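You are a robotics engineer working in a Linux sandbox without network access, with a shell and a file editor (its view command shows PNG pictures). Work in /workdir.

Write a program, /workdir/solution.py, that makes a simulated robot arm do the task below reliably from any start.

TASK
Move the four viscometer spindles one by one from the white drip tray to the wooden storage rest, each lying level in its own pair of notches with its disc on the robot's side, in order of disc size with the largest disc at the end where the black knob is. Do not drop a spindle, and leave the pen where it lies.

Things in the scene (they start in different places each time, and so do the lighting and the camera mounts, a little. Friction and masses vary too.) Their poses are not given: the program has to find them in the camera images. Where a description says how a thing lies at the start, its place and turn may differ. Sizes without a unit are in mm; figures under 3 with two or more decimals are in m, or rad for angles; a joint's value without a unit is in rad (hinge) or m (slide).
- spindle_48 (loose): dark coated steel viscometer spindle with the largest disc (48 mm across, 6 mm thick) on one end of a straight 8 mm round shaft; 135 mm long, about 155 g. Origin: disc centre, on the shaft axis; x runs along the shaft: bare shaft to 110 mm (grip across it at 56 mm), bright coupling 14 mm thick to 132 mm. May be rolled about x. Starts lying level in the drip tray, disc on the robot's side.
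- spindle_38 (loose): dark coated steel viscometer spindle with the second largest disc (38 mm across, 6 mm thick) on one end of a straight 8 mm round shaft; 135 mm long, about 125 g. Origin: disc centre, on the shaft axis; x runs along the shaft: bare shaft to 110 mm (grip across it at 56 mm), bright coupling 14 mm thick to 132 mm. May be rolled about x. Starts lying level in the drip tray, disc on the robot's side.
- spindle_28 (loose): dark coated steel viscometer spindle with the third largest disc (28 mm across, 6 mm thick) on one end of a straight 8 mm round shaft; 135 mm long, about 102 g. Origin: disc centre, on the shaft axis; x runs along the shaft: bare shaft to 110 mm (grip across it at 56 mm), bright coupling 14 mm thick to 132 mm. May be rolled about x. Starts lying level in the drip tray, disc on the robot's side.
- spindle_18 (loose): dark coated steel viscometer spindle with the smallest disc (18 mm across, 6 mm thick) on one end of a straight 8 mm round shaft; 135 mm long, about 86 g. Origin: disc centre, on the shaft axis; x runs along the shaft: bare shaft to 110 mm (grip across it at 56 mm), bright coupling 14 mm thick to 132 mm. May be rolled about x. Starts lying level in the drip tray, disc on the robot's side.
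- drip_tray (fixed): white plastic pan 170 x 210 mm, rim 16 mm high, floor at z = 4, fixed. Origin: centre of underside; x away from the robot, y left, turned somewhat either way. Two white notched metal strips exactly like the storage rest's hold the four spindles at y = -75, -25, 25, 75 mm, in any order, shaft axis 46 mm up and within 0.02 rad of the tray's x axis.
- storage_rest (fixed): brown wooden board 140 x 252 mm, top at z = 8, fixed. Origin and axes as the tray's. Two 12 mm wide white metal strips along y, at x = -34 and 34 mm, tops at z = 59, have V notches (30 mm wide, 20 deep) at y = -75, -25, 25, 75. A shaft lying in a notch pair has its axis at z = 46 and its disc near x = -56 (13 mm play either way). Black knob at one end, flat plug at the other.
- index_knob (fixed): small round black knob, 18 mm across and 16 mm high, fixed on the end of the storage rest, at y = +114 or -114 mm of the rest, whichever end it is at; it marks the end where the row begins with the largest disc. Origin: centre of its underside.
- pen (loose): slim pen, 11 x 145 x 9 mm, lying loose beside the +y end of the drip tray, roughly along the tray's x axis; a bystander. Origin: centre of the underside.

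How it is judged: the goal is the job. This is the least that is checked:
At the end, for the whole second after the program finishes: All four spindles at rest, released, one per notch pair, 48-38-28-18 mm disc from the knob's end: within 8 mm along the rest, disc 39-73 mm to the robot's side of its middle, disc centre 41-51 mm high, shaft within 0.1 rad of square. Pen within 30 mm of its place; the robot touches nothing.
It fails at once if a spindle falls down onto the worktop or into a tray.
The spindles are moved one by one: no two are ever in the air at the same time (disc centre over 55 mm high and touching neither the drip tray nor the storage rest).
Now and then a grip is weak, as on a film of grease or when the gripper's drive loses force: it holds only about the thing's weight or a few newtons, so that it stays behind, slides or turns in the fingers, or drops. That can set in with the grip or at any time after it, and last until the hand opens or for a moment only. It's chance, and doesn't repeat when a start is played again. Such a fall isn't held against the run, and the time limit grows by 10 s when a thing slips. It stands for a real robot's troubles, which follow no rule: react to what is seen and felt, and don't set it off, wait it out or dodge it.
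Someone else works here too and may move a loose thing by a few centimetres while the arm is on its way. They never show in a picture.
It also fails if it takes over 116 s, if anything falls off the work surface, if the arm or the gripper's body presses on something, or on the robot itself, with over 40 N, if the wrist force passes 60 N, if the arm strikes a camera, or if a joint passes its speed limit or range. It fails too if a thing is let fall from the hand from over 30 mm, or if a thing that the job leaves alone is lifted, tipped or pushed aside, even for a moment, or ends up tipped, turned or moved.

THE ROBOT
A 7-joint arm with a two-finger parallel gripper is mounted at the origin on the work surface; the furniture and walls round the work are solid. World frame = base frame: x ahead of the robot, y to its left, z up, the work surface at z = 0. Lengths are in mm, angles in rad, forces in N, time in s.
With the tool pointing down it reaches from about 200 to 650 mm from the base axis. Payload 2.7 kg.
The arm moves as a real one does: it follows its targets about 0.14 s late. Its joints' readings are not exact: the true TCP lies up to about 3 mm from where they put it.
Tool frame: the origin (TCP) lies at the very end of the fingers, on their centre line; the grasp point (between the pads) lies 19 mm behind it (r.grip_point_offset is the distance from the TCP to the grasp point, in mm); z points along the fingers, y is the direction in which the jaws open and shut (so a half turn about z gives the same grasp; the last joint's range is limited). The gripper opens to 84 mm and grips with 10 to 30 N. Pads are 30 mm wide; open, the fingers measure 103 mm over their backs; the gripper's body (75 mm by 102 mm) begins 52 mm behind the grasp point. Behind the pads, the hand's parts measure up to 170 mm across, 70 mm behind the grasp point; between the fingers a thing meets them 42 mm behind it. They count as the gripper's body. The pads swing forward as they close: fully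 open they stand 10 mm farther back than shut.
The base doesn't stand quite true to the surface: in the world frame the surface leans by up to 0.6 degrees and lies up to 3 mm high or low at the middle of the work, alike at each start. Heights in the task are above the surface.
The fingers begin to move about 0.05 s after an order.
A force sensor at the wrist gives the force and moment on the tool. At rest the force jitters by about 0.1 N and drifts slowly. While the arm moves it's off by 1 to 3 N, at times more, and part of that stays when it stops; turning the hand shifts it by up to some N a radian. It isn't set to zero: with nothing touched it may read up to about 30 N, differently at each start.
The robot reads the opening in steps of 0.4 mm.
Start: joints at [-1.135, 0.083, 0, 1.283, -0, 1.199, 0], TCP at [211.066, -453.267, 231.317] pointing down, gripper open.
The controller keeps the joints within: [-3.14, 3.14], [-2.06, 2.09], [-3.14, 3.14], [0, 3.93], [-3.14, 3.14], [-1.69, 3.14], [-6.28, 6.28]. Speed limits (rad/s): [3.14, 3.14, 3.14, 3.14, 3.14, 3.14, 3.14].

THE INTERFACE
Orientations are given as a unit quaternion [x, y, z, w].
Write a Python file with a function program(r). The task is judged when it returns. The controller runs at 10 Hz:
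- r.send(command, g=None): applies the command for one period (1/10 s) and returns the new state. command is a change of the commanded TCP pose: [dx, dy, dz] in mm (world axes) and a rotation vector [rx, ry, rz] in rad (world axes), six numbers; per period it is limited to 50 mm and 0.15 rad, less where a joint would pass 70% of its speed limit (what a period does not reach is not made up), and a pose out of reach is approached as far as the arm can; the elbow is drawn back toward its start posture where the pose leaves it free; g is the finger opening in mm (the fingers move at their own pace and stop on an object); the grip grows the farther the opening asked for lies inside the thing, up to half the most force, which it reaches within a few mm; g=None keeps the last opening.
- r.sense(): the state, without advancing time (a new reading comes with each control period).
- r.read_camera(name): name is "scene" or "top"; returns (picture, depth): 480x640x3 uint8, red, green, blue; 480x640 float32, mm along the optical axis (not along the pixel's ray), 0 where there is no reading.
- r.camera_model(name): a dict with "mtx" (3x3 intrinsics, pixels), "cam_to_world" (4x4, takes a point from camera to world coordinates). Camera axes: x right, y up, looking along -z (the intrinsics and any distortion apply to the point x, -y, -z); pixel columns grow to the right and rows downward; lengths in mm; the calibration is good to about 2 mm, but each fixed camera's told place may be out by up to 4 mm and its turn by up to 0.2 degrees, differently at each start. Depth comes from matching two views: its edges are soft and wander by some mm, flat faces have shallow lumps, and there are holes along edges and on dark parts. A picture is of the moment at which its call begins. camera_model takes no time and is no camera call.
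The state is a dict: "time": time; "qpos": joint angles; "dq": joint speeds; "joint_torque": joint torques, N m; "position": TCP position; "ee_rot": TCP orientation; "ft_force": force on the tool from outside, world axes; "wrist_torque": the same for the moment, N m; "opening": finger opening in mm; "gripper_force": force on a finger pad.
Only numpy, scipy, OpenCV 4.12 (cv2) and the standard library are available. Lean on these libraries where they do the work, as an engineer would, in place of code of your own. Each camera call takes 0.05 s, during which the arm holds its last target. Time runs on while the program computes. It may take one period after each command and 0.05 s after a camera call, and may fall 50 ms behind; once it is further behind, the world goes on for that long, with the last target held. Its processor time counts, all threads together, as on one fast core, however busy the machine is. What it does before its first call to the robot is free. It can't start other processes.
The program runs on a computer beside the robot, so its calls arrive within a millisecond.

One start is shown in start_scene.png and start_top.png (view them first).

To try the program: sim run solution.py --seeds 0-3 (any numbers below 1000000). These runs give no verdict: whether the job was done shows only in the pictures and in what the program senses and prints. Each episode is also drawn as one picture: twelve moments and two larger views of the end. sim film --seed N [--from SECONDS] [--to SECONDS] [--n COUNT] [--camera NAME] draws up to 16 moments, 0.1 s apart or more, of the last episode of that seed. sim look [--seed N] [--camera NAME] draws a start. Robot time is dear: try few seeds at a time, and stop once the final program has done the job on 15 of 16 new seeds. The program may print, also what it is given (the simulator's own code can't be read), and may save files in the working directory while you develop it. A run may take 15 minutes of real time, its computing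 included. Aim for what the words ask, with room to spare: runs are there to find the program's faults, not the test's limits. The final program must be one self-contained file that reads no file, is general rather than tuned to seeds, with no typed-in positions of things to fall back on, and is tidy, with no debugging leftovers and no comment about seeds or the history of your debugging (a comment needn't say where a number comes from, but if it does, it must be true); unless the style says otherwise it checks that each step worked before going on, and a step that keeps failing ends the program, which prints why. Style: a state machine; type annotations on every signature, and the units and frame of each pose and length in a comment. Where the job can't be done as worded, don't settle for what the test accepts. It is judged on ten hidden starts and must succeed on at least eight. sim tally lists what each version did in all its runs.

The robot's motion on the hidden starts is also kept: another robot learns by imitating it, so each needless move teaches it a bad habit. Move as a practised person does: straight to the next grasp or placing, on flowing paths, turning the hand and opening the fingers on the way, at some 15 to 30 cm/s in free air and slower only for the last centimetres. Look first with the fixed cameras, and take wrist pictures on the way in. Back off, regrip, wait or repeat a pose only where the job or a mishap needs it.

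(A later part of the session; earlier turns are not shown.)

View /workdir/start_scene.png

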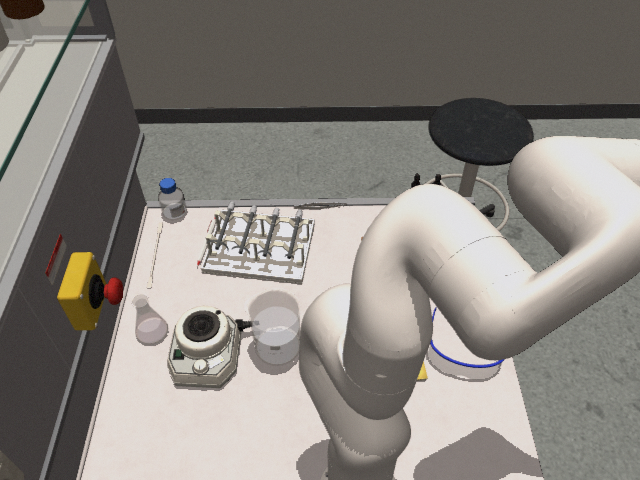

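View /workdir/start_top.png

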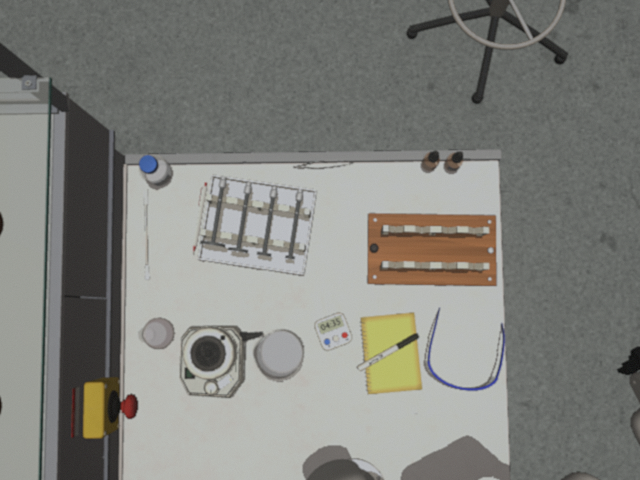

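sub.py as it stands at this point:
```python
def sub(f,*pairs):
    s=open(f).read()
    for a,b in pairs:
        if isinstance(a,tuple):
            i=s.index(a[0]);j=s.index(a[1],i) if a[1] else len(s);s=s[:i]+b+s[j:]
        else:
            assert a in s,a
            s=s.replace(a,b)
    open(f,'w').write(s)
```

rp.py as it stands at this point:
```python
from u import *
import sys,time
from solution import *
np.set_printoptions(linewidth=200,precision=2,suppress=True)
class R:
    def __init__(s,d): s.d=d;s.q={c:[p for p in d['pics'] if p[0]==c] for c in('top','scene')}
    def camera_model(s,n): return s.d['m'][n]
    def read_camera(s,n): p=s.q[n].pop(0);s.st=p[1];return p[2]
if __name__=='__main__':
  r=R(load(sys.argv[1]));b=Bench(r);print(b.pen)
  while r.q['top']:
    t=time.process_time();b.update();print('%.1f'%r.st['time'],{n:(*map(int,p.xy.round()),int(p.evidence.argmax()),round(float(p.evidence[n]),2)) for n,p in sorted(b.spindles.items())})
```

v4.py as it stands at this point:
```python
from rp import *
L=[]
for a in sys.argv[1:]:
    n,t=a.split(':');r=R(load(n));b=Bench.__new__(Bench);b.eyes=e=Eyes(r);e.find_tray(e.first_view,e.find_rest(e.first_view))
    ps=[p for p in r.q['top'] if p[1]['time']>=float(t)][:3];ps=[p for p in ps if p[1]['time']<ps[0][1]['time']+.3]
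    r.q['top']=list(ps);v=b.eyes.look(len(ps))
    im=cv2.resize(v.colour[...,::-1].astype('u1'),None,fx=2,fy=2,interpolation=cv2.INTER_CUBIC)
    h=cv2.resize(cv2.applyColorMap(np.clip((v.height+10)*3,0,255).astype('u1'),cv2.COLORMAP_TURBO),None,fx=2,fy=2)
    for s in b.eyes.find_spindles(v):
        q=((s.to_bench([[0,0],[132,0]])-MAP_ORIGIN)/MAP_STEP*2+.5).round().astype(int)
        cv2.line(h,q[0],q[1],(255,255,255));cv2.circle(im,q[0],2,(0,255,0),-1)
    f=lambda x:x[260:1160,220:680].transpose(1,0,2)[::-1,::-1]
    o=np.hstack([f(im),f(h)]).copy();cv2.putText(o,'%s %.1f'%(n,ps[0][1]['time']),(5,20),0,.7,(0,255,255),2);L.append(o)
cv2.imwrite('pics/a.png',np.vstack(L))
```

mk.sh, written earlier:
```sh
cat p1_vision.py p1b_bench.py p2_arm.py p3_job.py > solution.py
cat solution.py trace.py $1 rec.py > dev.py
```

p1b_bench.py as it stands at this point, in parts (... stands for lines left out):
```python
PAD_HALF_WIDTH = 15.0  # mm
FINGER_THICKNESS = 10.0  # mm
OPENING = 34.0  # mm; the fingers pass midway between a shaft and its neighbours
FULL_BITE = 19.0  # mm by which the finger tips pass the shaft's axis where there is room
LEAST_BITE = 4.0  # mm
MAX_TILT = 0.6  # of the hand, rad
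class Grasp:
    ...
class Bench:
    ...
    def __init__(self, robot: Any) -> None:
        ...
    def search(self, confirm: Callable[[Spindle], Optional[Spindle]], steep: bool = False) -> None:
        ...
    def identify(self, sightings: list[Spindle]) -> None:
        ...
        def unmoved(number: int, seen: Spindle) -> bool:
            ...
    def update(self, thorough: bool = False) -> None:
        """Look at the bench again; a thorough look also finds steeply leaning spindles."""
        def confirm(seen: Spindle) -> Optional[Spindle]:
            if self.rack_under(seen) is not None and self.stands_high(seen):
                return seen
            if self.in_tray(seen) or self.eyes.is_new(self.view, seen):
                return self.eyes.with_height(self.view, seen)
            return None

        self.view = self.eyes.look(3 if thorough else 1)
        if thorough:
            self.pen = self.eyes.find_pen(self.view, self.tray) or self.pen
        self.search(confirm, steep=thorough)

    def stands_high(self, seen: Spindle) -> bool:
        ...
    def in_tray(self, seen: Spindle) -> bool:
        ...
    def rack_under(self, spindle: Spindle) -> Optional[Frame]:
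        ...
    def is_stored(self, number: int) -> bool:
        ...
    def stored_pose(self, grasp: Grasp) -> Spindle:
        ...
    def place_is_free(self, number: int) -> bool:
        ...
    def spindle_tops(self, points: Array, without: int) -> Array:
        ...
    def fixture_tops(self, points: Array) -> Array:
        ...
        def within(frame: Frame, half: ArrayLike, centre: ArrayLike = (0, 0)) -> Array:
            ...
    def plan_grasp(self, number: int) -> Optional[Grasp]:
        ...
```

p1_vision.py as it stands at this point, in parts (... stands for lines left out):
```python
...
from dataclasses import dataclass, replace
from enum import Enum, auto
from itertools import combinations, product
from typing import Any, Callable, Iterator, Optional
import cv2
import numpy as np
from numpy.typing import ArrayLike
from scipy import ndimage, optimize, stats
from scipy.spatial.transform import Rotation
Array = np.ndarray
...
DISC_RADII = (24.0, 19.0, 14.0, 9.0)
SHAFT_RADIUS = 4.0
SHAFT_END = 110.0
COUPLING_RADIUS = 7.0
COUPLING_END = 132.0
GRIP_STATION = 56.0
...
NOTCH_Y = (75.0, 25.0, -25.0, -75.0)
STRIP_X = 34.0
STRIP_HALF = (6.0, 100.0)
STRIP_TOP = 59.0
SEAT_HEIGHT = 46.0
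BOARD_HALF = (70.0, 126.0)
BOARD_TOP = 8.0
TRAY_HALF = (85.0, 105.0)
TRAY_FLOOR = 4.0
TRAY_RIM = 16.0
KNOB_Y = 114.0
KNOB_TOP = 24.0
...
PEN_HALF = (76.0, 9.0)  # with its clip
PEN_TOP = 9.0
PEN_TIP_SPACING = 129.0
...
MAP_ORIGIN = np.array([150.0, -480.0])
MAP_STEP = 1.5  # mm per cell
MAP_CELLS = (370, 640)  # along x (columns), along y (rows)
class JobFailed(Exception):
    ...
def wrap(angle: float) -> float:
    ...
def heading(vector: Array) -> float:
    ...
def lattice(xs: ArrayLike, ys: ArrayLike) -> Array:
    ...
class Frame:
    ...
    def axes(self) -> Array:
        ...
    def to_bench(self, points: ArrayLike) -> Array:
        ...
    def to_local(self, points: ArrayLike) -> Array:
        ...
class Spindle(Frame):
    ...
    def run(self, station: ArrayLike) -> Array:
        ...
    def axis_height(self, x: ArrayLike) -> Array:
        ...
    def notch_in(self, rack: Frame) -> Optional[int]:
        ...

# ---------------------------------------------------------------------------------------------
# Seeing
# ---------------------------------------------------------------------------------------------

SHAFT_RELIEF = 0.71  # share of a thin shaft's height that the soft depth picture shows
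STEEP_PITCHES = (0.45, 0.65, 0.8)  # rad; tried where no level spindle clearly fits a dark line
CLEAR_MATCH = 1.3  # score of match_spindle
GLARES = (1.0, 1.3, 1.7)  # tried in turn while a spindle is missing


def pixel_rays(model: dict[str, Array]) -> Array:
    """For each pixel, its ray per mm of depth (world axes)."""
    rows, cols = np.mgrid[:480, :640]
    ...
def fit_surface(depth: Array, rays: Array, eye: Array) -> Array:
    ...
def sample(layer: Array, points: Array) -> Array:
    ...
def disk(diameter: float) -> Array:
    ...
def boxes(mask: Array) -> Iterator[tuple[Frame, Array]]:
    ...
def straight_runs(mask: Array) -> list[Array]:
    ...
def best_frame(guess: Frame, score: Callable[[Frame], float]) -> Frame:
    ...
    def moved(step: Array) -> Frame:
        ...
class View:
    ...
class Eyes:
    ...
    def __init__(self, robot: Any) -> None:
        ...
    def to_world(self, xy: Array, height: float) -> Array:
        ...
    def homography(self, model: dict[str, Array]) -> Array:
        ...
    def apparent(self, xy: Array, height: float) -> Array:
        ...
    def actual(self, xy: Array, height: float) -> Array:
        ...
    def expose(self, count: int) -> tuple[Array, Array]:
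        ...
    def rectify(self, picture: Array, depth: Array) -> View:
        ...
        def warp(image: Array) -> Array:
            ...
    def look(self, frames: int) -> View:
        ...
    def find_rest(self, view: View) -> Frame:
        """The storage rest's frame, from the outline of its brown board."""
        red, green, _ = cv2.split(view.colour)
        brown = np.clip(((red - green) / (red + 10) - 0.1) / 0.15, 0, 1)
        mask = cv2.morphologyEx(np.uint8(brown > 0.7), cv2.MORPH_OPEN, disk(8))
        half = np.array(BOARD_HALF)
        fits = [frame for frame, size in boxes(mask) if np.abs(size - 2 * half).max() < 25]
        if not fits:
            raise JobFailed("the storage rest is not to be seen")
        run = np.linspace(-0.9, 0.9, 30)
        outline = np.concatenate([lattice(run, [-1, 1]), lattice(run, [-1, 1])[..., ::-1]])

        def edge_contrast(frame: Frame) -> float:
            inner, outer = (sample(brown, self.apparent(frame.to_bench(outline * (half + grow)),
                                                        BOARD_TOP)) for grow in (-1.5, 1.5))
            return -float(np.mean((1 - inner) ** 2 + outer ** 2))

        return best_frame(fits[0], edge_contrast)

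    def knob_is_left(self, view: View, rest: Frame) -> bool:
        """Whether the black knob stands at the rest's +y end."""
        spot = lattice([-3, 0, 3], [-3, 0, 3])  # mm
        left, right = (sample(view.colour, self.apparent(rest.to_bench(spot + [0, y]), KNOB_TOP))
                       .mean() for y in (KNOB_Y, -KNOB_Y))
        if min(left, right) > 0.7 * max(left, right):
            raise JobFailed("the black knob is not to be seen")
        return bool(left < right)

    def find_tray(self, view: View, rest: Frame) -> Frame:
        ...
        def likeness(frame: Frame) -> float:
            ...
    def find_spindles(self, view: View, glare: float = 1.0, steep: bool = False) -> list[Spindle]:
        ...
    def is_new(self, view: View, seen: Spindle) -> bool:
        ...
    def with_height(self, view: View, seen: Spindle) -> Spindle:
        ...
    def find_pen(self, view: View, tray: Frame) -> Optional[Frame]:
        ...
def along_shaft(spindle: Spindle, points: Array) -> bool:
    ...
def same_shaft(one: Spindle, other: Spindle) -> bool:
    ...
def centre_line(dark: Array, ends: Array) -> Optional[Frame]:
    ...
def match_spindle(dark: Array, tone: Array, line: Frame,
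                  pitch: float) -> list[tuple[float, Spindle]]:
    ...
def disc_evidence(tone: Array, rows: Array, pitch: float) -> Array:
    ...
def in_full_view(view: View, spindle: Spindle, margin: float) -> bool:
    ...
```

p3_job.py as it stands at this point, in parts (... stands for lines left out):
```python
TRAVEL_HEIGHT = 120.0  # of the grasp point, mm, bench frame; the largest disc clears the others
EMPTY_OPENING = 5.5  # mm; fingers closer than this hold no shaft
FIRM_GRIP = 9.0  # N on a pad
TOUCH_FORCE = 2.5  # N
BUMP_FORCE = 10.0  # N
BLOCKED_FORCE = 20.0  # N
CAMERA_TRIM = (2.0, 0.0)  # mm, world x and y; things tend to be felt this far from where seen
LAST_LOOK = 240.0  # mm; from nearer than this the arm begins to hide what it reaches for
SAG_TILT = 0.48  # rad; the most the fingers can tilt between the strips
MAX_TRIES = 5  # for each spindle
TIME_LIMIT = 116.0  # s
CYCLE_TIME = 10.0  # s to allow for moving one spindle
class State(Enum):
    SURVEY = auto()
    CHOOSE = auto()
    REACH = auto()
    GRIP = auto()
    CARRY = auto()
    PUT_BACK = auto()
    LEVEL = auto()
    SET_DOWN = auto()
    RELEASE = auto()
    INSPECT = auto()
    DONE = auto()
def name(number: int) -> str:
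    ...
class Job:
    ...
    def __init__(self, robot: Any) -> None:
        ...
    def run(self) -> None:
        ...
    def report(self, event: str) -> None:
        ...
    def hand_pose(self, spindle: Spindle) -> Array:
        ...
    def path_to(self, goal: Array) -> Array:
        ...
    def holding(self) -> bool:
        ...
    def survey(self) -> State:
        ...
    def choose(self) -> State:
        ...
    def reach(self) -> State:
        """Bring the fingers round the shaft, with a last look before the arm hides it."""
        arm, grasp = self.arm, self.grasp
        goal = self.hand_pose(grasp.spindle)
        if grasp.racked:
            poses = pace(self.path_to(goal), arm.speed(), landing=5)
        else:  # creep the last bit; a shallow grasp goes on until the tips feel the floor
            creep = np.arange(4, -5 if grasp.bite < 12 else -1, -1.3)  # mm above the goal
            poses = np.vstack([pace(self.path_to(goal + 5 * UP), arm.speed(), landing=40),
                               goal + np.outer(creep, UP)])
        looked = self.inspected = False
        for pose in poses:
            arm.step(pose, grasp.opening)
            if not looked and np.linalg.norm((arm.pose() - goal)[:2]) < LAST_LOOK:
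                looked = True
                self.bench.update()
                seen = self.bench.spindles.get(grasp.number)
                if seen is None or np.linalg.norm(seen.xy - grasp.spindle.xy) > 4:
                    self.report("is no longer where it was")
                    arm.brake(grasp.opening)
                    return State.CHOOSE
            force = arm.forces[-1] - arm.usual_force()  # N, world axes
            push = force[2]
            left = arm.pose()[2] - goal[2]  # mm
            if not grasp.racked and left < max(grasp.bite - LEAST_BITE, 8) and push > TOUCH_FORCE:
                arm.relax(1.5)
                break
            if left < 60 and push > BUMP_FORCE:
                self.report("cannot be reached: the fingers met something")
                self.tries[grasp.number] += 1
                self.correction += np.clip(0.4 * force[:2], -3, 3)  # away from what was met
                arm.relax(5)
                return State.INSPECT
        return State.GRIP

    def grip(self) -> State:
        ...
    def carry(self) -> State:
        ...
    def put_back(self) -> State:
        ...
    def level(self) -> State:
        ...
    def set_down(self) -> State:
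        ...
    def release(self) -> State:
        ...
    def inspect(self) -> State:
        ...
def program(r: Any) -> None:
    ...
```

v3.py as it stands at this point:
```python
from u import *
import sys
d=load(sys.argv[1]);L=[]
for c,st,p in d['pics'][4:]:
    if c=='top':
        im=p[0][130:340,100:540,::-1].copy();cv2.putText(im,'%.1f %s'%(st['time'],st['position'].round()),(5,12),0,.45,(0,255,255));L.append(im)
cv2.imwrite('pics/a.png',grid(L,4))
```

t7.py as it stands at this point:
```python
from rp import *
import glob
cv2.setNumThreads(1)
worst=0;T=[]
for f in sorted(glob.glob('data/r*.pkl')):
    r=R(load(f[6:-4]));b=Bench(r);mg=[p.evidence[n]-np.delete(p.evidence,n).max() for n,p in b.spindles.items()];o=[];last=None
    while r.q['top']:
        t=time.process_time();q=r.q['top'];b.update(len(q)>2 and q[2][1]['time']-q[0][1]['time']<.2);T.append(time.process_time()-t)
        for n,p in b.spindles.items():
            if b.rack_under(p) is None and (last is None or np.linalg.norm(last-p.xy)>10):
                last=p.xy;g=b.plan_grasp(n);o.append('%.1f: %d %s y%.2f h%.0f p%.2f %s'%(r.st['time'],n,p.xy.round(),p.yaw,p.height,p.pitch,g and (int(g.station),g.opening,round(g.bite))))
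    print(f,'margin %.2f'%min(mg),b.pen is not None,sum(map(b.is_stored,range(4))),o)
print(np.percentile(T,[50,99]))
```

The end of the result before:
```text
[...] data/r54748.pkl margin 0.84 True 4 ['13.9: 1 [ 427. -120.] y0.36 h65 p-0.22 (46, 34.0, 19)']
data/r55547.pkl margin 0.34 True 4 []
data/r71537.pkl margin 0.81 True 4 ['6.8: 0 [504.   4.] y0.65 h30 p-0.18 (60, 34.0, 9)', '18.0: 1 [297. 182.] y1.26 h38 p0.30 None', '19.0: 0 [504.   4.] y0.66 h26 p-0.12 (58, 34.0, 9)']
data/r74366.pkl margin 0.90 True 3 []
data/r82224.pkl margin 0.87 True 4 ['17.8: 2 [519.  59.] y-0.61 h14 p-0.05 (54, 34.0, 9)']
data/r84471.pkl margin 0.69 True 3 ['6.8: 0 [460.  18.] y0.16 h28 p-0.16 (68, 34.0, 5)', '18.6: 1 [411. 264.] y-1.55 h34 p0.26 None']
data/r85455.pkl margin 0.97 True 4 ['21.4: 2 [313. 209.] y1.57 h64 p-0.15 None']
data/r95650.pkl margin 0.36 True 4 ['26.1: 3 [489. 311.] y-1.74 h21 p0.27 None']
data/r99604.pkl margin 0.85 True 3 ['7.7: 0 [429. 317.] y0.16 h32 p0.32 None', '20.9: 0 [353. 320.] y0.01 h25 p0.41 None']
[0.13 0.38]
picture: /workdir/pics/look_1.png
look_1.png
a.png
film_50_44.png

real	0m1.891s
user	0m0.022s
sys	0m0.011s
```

```bash
cd /workdir; python3 - <<'E'
from sub import sub
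sub('p1b_bench.py',
("a thorough look also finds steeply leaning spindles.","only a thorough look finds spindles outside the notches."),
("            if self.in_tray(seen) or self.eyes.is_new(self.view, seen):","            if (thorough and seen.evidence.max() > PLAIN_DISC\n                    and (self.in_tray(seen) or self.eyes.is_new(self.view, seen))):"))
sub('p1_vision.py',("CLEAR_MATCH =","PLAIN_DISC = 0.55  # score of disc_evidence\nCLEAR_MATCH ="))
sub('p3_job.py',("        looked = self.inspected = False\n","        looked = not grasp.racked  # a stray spindle has only just been inspected\n        self.inspected = False\n"))
E
sh mk.sh h_weak.py; cp dev.py dev_weak.py; sh mk.sh h_drop.py; cp dev.py dev_drop.py; export OPENBLAS_NUM_THREADS=1; sed -i "s/p.pitch,g and/p.pitch,round(float(p.evidence.max()),2),g and/; s/p%.2f %s/p%.2f e%s %s/" t7.py; python3 t7.py | grep -v ' \[\]$'
mkdir -p looks; for s in $(seq 200 279); do f=$(sim look --seed $s --camera top | sed 's/picture: //'); mv $f looks/$s.png; done
cat > t13.py <<'E'
from rp import *
import glob,itertools
r=R(load('28294'));e=Eyes(r);L=[];out=[]
for f in sorted(glob.glob('looks/*.png')):
    im=np.float32(cv2.imread(f)[...,::-1]);v=e.rectify(im,np.float32((30-e.eye_height)/e.height_per_depth))
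    try:
        rest=e.find_rest(v);e.knob_is_left(v,rest)
    except JobFailed as x: print(f,x);L.append(im[130:320,110:530,::-1].astype('u1'));continue
    red,green,_=cv2.split(v.colour);br=(red-green)/(red+10);inb=np.percentile(sample(br,rest.to_bench(lattice([-58,0,58],np.arange(-95,95)))),3);outb=np.median(sample(br,rest.to_bench(lattice([-85,85],np.arange(-95,95)))))
    kn=sorted(sample(v.colour,e.apparent(rest.to_bench(lattice([-3,0,3],[-3,0,3])+[0,y]),24)).mean() for y in(114,-114))
    def find(g): return [s for s in e.find_spindles(v,g) if abs(s.yaw)<.3 and 360<s.xy[0]<520 and s.evidence.max()>.45 and -280<s.xy[1]<350]
    e.steel_shade=65;S=find(1)[:4];e.steel_shade=np.median([sample(v.shade,s.to_bench(lattice(np.arange(36,76),np.arange(-5,6)))).min(1) for s in S]);S=[]
    for g in GLARES:
        S+=[s for s in find(g) if not any(same_shaft(s,o) for o in S)]
        if len(S)>=4:break
    M=np.array([s.evidence for s in S]);sc=sorted(M[p,range(4)].sum() for p in itertools.permutations(range(len(S)),4)) if len(S)>3 else [0,0]
    out.append((inb,outb,kn[0]/kn[1],sc[-1]-sc[-2],e.steel_shade))
    if len(S)!=4 or g>1 or sorted(M.argmax(1))!=[0,1,2,3] or sc[-1]-sc[-2]<1: print(f,len(S),g,sc[-1]-sc[-2],M,[s.xy for s in S]);L.append(im[130:320,110:530,::-1].astype('u1'))
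print(im.shape,len(out),np.min(out,0),np.max(out,0))
if L: cv2.imwrite('pics/a.png',cv2.resize(grid(L[:8],2),None,fx=2,fy=2))
E
python3 t13.py
```

```text
data/r30195.pkl margin 0.56 True 4 ['24.1: 3 [412. -10.] y-0.12 h16 p-0.00 e1.22 (68, 34.0, 7)']
data/r510.pkl margin 0.52 True 4 ['7.0: 0 [ 488. -111.] y0.14 h52 p-0.35 e0.68 (56, 34.0, 19)']
data/r54748.pkl margin 0.84 True 4 ['13.9: 1 [ 427. -120.] y0.36 h65 p-0.22 e1.2 (46, 34.0, 19)']
data/r71537.pkl margin 0.81 True 4 ['6.8: 0 [504.   4.] y0.65 h30 p-0.18 e0.95 (60, 34.0, 9)']
data/r82224.pkl margin 0.87 True 4 ['17.8: 2 [519.  59.] y-0.61 h14 p-0.05 e1.08 (54, 34.0, 9)']
data/r84471.pkl margin 0.69 True 3 ['6.8: 0 [460.  18.] y0.16 h28 p-0.16 e1.1 (68, 34.0, 5)']
data/r99604.pkl margin 0.85 True 3 ['20.9: 0 [353. 320.] y0.01 h25 p0.41 e1.69 None']
[0.15 0.4 ]
looks/206.png 0 1.7 0 [] []
looks/212.png 4 1.0 0.577384 [[-0.89 -0.82 -0.73  0.82]
 [ 0.38  0.78  0.25  0.29]
 [-0.68  0.58  0.63 -0.04]
 [ 0.64  0.25  0.34  0.27]] [array([ 472.2 , -166.58]), array([ 483.22, -215.59]), array([ 485.46, -265.15]), array([ 467.34, -117.53])]
looks/220.png 0 1.7 0 [] []
looks/221.png 4 1.0 0.86253166 [[-1.15 -0.37  1.25  0.35]
 [ 1.23  0.35  0.22  0.24]
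 [-1.11 -0.73 -0.52  0.96]
 [ 0.72  0.7   0.35  0.21]] [array([461.82, 130.31]), array([465.82,  81.45]), array([455.85, 179.34]), array([451.23, 228.91])]
looks/236.png 4 1.0 0.71906185 [[-1.19 -0.66 -0.29  1.17]
 [ 1.12  0.34  0.13  0.15]
 [-0.37  1.06  0.23  0.15]
 [-0.46  0.67  0.57 -0.03]] [array([ 432.86, -140.52]), array([425.73, -91.59]), array([ 435.05, -189.5 ]), array([ 441.3 , -239.52])]
looks/245.png 0 1.7 0 [] []
looks/246.png 4 1.0 1.7714167 [[ 1.19  0.23  0.22  0.19]
 [-1.02 -0.99 -0.93  1.15]
 [-1.33 -0.91  0.93  0.61]
 [-0.68  0.71  0.78  0.03]] [array([409.61, 252.77]), array([415.28, 101.27]), array([411.86, 200.36]), array([409.85, 150.45])]
looks/257.png 4 1.0 2.105729 [[-0.9  -0.69  1.14  0.08]
 [-1.06  1.16  0.5   0.16]
 [-1.01 -0.98 -0.81  1.12]
 [ 0.55  0.62  0.48  0.39]] [array([ 466.34, -190.59]), array([449.09, -94.34]), array([ 458.76, -142.44]), array([444.1 , -44.82])]
looks/259.png 4 1.3 1.0312254 [[-1.22 -1.08 -0.37  0.99]
 [-1.17 -1.05  0.58  0.17]
 [-0.21 -0.05  0.5   0.02]
 [ 1.12  0.25  0.15  0.06]] [array([430.77, 267.85]), array([435.6 , 168.48]), array([444.57, 119.72]), array([429.9 , 219.29])]
looks/261.png 0 1.7 0 [] []
looks/274.png 0 1.7 0 [] []
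(480, 640, 3) 80 [ 0.21 -0.03  0.12  0.     nan] [0.34 0.07 0.56 3.09  nan]
numpy/_core/fromnumeric.py:3860: RuntimeWarning: Mean of empty slice.
  return _methods._mean(a, axis=axis, dtype=dtype,
numpy/_core/_methods.py:144: RuntimeWarning: invalid value encountered in scalar divide
  ret = ret.dtype.type(ret / rcount)
```

View /workdir/pics/a.png

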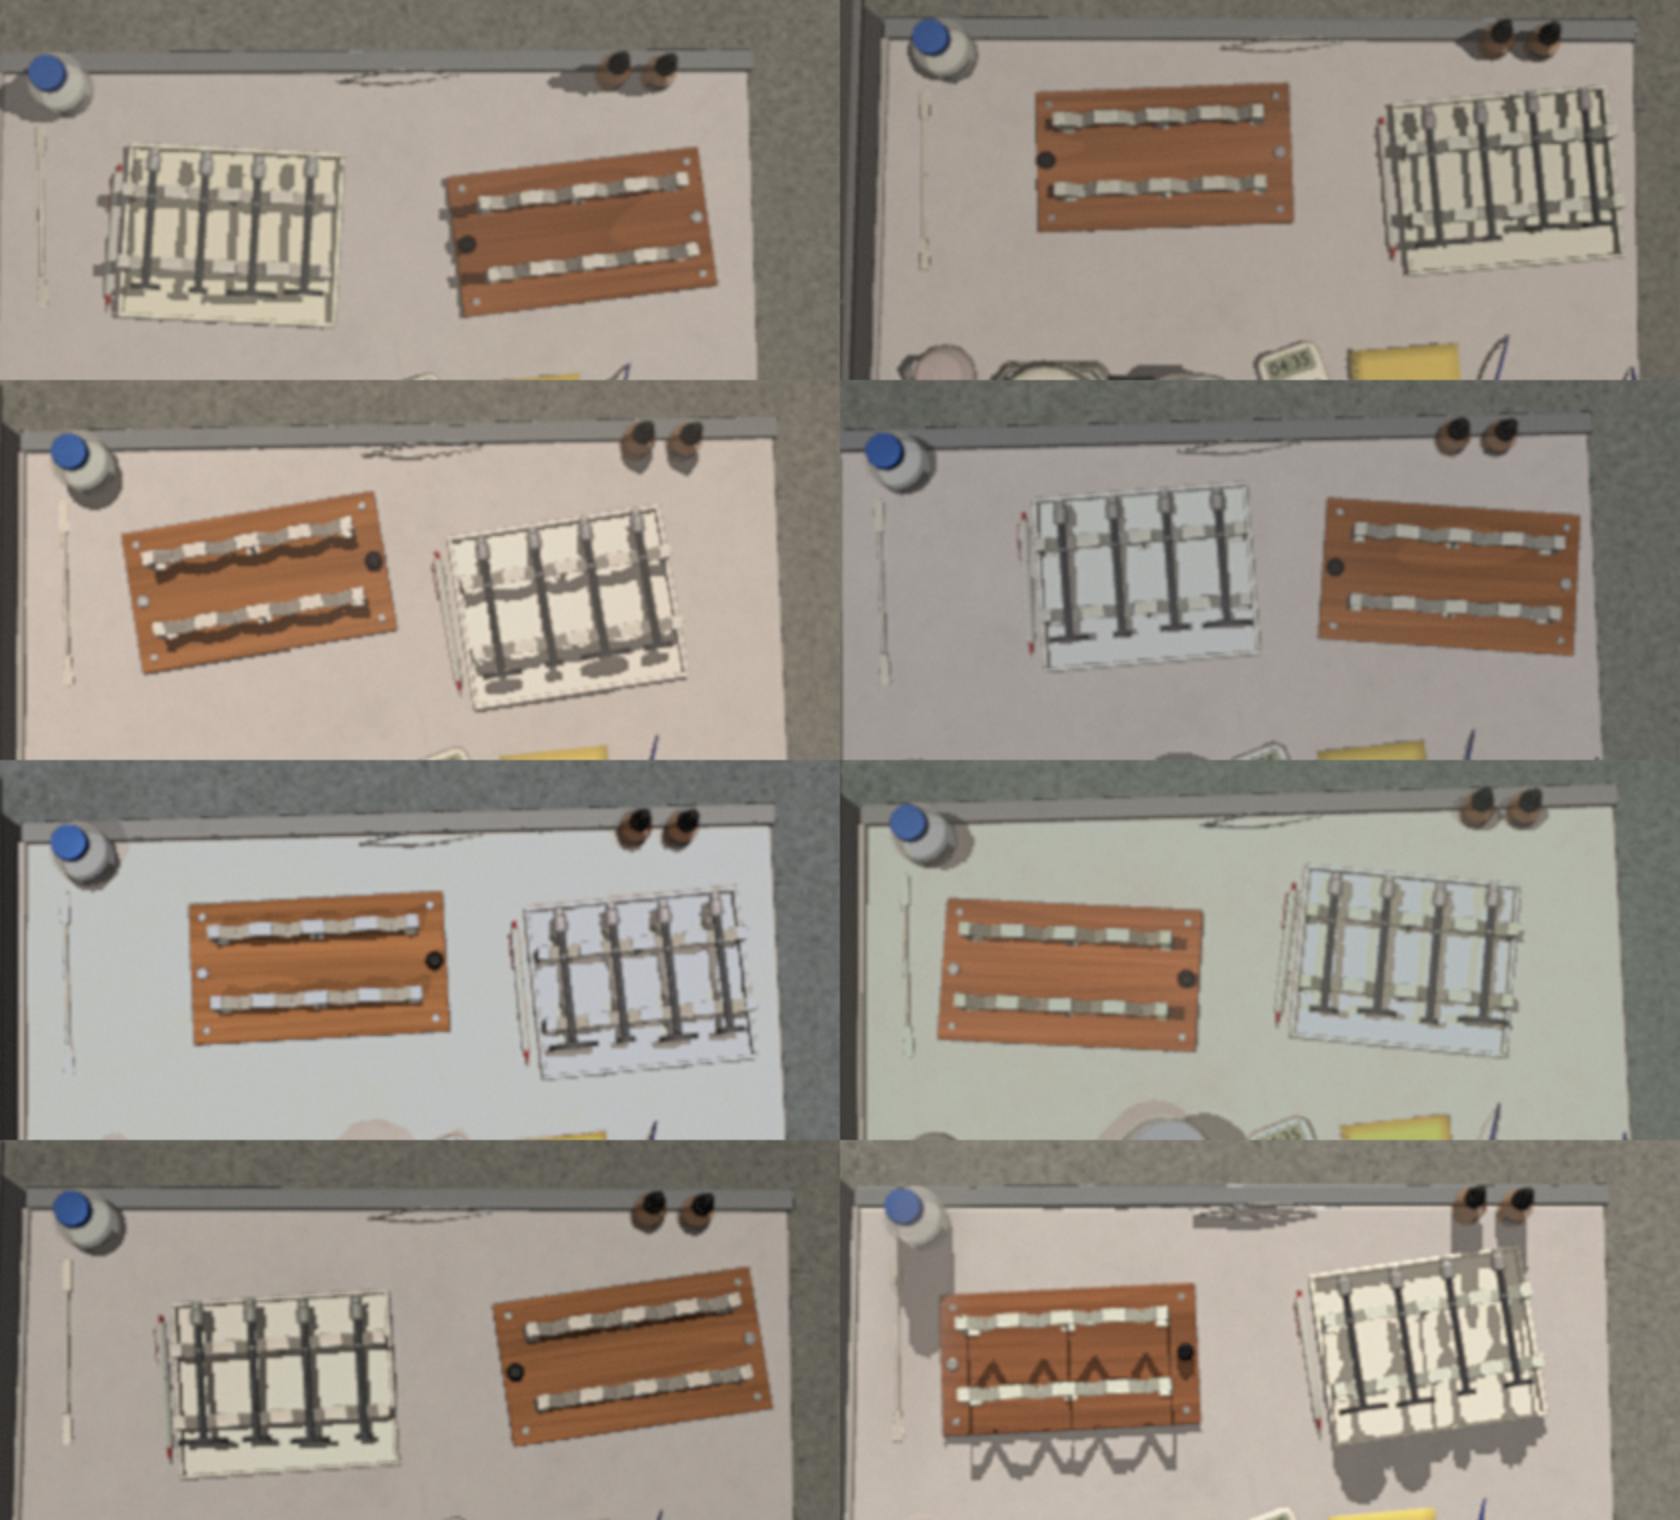

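```bash
cd /workdir; python3 - <<'E'
from sub import sub
sub('p1_vision.py',("- 0.1) / 0.15, 0, 1)","- 0.08) / 0.14, 0, 1)"),("brown > 0.7","brown > 0.55"),("> 0.7 * max(left","> 0.85 * max(left"))
sub('t13.py',("360<s.xy[0]<520","335<s.xy[0]<540"),("S=find(1)[:4]","S=(find(1) or find(1.3))[:4]"),(",M,[s.xy for s in S])",")"))
E
sh mk.sh h_weak.py; cp dev.py dev_weak.py; sh mk.sh h_drop.py; cp dev.py dev_drop.py; python3 t13.py; (sim run dev_weak.py --seeds 32-32; sim run dev_drop.py --seeds 41-42) | grep -v drawn
```

```text
looks/212.png 4 1.0 0.577384
looks/221.png 4 1.0 0.86253166
looks/236.png 4 1.0 0.71906185
looks/246.png 4 1.0 1.7714167
looks/257.png 4 1.0 2.105729
looks/259.png 4 1.3 1.0312254
(480, 640, 3) 80 [ 0.21 -0.03  0.12  0.58 50.19] [ 0.34  0.07  0.6   3.09 94.48]
seed 32: ran (27.0 s, 0.4 s of it while the program computed)
  peaks (forces smoothed over 0.04 s; joint_speed as a share of its limit): {'wrist_N': 17.6, 'joint_speed': 0.48}
  printed:
    data/r99604.pkl
      loosen 0 7 3 7.81 4.1
    5.2 s: spindle_48 hangs disc down in the fingers
      loosen 3 1 2 7.86 20.6
    20.7 s: spindle_18 is held too weakly to lift
    corr [ 1.6 -7.9] pen [ 13. 116.] notch 0 end {0: (-56.2, 75.2, -0.0, 0), 1: (-55.8, 25.0, 0.0, 1), 2: (-55.6, -24.5, -0.0, 2), 3: (-56.4, -74.7, 0.0, 3)}
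    All four spindles are seen lying in their notches on the storage rest.
1 run
seed 41: ran (109.01 s, 4.31 s of it while the program computed)
  peaks (forces smoothed over 0.04 s; joint_speed as a share of its limit): {'wrist_N': 14.69, 'joint_speed': 0.27}
  printed:
    data/r28294.pkl
    13.2 s: spindle_38 slipped out of the fingers
      plan 0 [ 391. -231.] yaw 0.03 h 47.8 pitch -0.04 [0.91 0.26 0.18 0.1 ] (56.0, 34.0, 19.0)
      plan 1 [ 393. -181.] yaw 0.02 h 50.0 pitch -0.08 [-0.82  1.23  0.25  0.13] (54.0, 34.0, 19.0)
      plan 0 [ 393. -230.] yaw 0.02 h 51.0 pitch -0.06 [0.98 0.26 0.17 0.05] (56.0, 34.0, 19.0)
      plan 0 [ 392. -231.] yaw 0.03 h 48.3 pitch -0.04 [1.12 0.24 0.16 0.07] (56.0, 34.0, 19.0)
      plan 0 [ 394. -230.] yaw 0.02 h 51.3 pitch -0.09 [0.97 0.22 0.12 0.1 ] (54.0, 34.0, 19.0)
      plan 1 [ 393. -180.] yaw 0.01 h 54.3 pitch -0.12 [-0.89  1.23  0.29  0.11] (56.0, 34.0, 19.0)
      plan 1 [ 392. -181.] yaw 0.02 h 49.0 pitch -0.06 [-1.07  1.2   0.23  0.11] (54.0, 34.0, 19.0)
      plan 1 [ 392. -181.] yaw 0.03 h 49.9 pitch -0.05 [-0.94  1.21  0.2   0.15] (54.0, 34.0, 19.0)
      plan 2 [ 390. -133.] yaw 0.05 h 39.7 pitch 0.12 [-0.89 -0.81  1.31  0.3 ] (56.0, 34.0, 19.0)
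      plan 3 [385. -82.] yaw 0.03 h 48.5 pitch -0.01 [-0.99 -0.95 -0.86  1.36] (56.0, 34.0, 19.0)
      plan 2 [ 390. -133.] yaw 0.06 h 35.6 pitch 0.18 [-0.89 -0.81  1.3   0.29] (54.0, 34.0, 19.0)
      plan 3 [388. -81.] yaw 0.02 h 55.7 pitch -0.13 [-0.99 -0.95 -0.86  1.36] (56.0, 34.0, 19.0)
      plan 2 [ 392. -132.] yaw 0.04 h 43.4 pitch 0.05 [-0.89 -0.81  1.29  0.29] (52.0, 34.0, 19.0)
    corr [1.8 1.8] pen [ 14. 116.] notch 3 end {0: (-54.7, -80.6, -0.01, 0), 1: (-53.4, -31.0, -0.01, 1), 2: (-53.6, 25.0, 0.0, 2), 3: (-53.3, 68.6, -0.02, 3)}
    Stopped: no time is left for spindle_48, spindle_38, spindle_18.
seed 42: ran (41.24 s, 1.79 s of it while the program computed)
  peaks (forces smoothed over 0.04 s; joint_speed as a share of its limit): {'wrist_N': 47.22, 'joint_speed': 0.67}
  printed:
    data/r510.pkl
    5.6 s: spindle_48 slipped out of the fingers
      plan 0 [301. 196.] yaw 3.02 h 82.8 pitch -0.41 [0.13 0.62 0.18 0.33] None
    12.5 s: spindle_38 landed 14 mm early
      plan 0 [301. 196.] yaw 3.02 h 82.8 pitch -0.41 [0.13 0.62 0.18 0.33] None
      plan 0 [ 490. -110.] yaw 0.09 h 49.5 pitch -0.34 [0.08 0.62 0.31 0.27] (56.0, 34.0, 19.0)
      plan 1 [ 357. -126.] yaw 0.14 h 23.4 pitch 0.36 [-0.18  1.25  0.34  0.09] None
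      plan 1 [ 352. -126.] yaw 0.14 h 19.2 pitch 0.38 [-0.46  0.94  0.11 -0.02] (44.0, 17.0, 19.0)
    corr [1.7 4.3] pen [ -0. 116.] notch 3 end {0: (-65.4, -73.3, -0.01, 0), 1: (-45.1, -23.5, -0.01, 1), 2: (-54.6, 25.6, 0.0, 2), 3: (-58.5, 75.3, 0.0, 3)}
    All four spindles are seen lying in their notches on the storage rest.
2 run
```

```bash
cd /workdir; cat > t14.py <<'E'
from rp import *
import glob
L=[]
for f in sorted(glob.glob('data/r*.pkl')):
    r=R(load(f[6:-4]));b=Bench(r);e=b.eyes;v=e.first_view
    r.q['top']=r.q['top'][-1:];S=[b.rest.to_local(s.to_bench([56,0])) for s in e.find_spindles(e.look(1))];S=[(p[1]%50-25) for p in S if abs(p[1])<90]
    print(f[6:-4],np.round(S,1),end='; ')
    if '28294' in f or '12442' in f:
        red,green,_=cv2.split(v.colour);br=(red-green)/(red+10);P=e.apparent(b.rest.to_bench(lattice(np.arange(90,-90,-1),np.arange(150,-150,-1))),8)
        a=np.hstack([sample(v.colour,P)[...,::-1],np.dstack([np.clip(sample(br,P)*700,0,255)]*3)]).astype('u1');a=cv2.resize(a,None,fx=3,fy=3)
        for o in(0,900):cv2.rectangle(a,(o+73,61),(o+829,481),(0,255,0))
        L.append(a)
cv2.imwrite('pics/b.png',np.vstack(L))
E
python3 t14.py; python3 v4.py 510:5.7 510:14 510:25 510:39
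```

View /workdir/pics/b.png

View /workdir/pics/a.png

```text
10917 [0.9 1.  0.3 0.8]; 12442 [-0.1  1.   0.6  0.6]; 15151 [0.7 0.8 0.8 0.5]; 23939 [0.1 1.1 0.6 1.3]; 24204 [0.6 0.8 0.7 0.4]; 26553 [ 0.3 -0.2  0.1  0.6]; 28097 [-0.1 -0.3 -0.4  0.2]; 28294 []; 30195 [0.2 0.2 0.4 0.4]; 40755 [0.6 0.7 0.6 0.6]; 44452 [0.6 0.8 0.9 0.9]; 4622 [0.6 0.6 0.4 0.6]; 510 [1.2 0.8 1.2 0.5]; 54748 [-5.9 -5.8 -5.9 -5.8]; 55547 [0.3 0.2 0.2 0.3]; 58544 [-0.7 -0.6  0.2 -0.3]; 63671 [0.5 0.9 1.3 1.5]; 69246 [ 0.1 -0.2  0.3  0.5]; 71537 [0.8 0.4 0.8 0.2]; 73136 [0.5 1.  0.7 0.4]; 74366 [0.9 0.7 0.6 0.7]; 82224 [-0.1  0.   0.  -0.1]; 84471 [ 0.3 -0.1 -0.2 -0.3]; 85455 [1.  0.5 0.9 0. ]; 86863 [-0.4  0.1 -0.1  0.3]; 86962 [-0.2  0.2  0.7  0.7]; 91827 [-0.3 -0.2 -0.3 -0.2]; 92346 [ 0.1 -0.  -0.1  0.3]; 95650 [ 0.3 -0.1 -0.4  0.5]; 99604 [ 0.4 -0.1  0.4  0.1];
```

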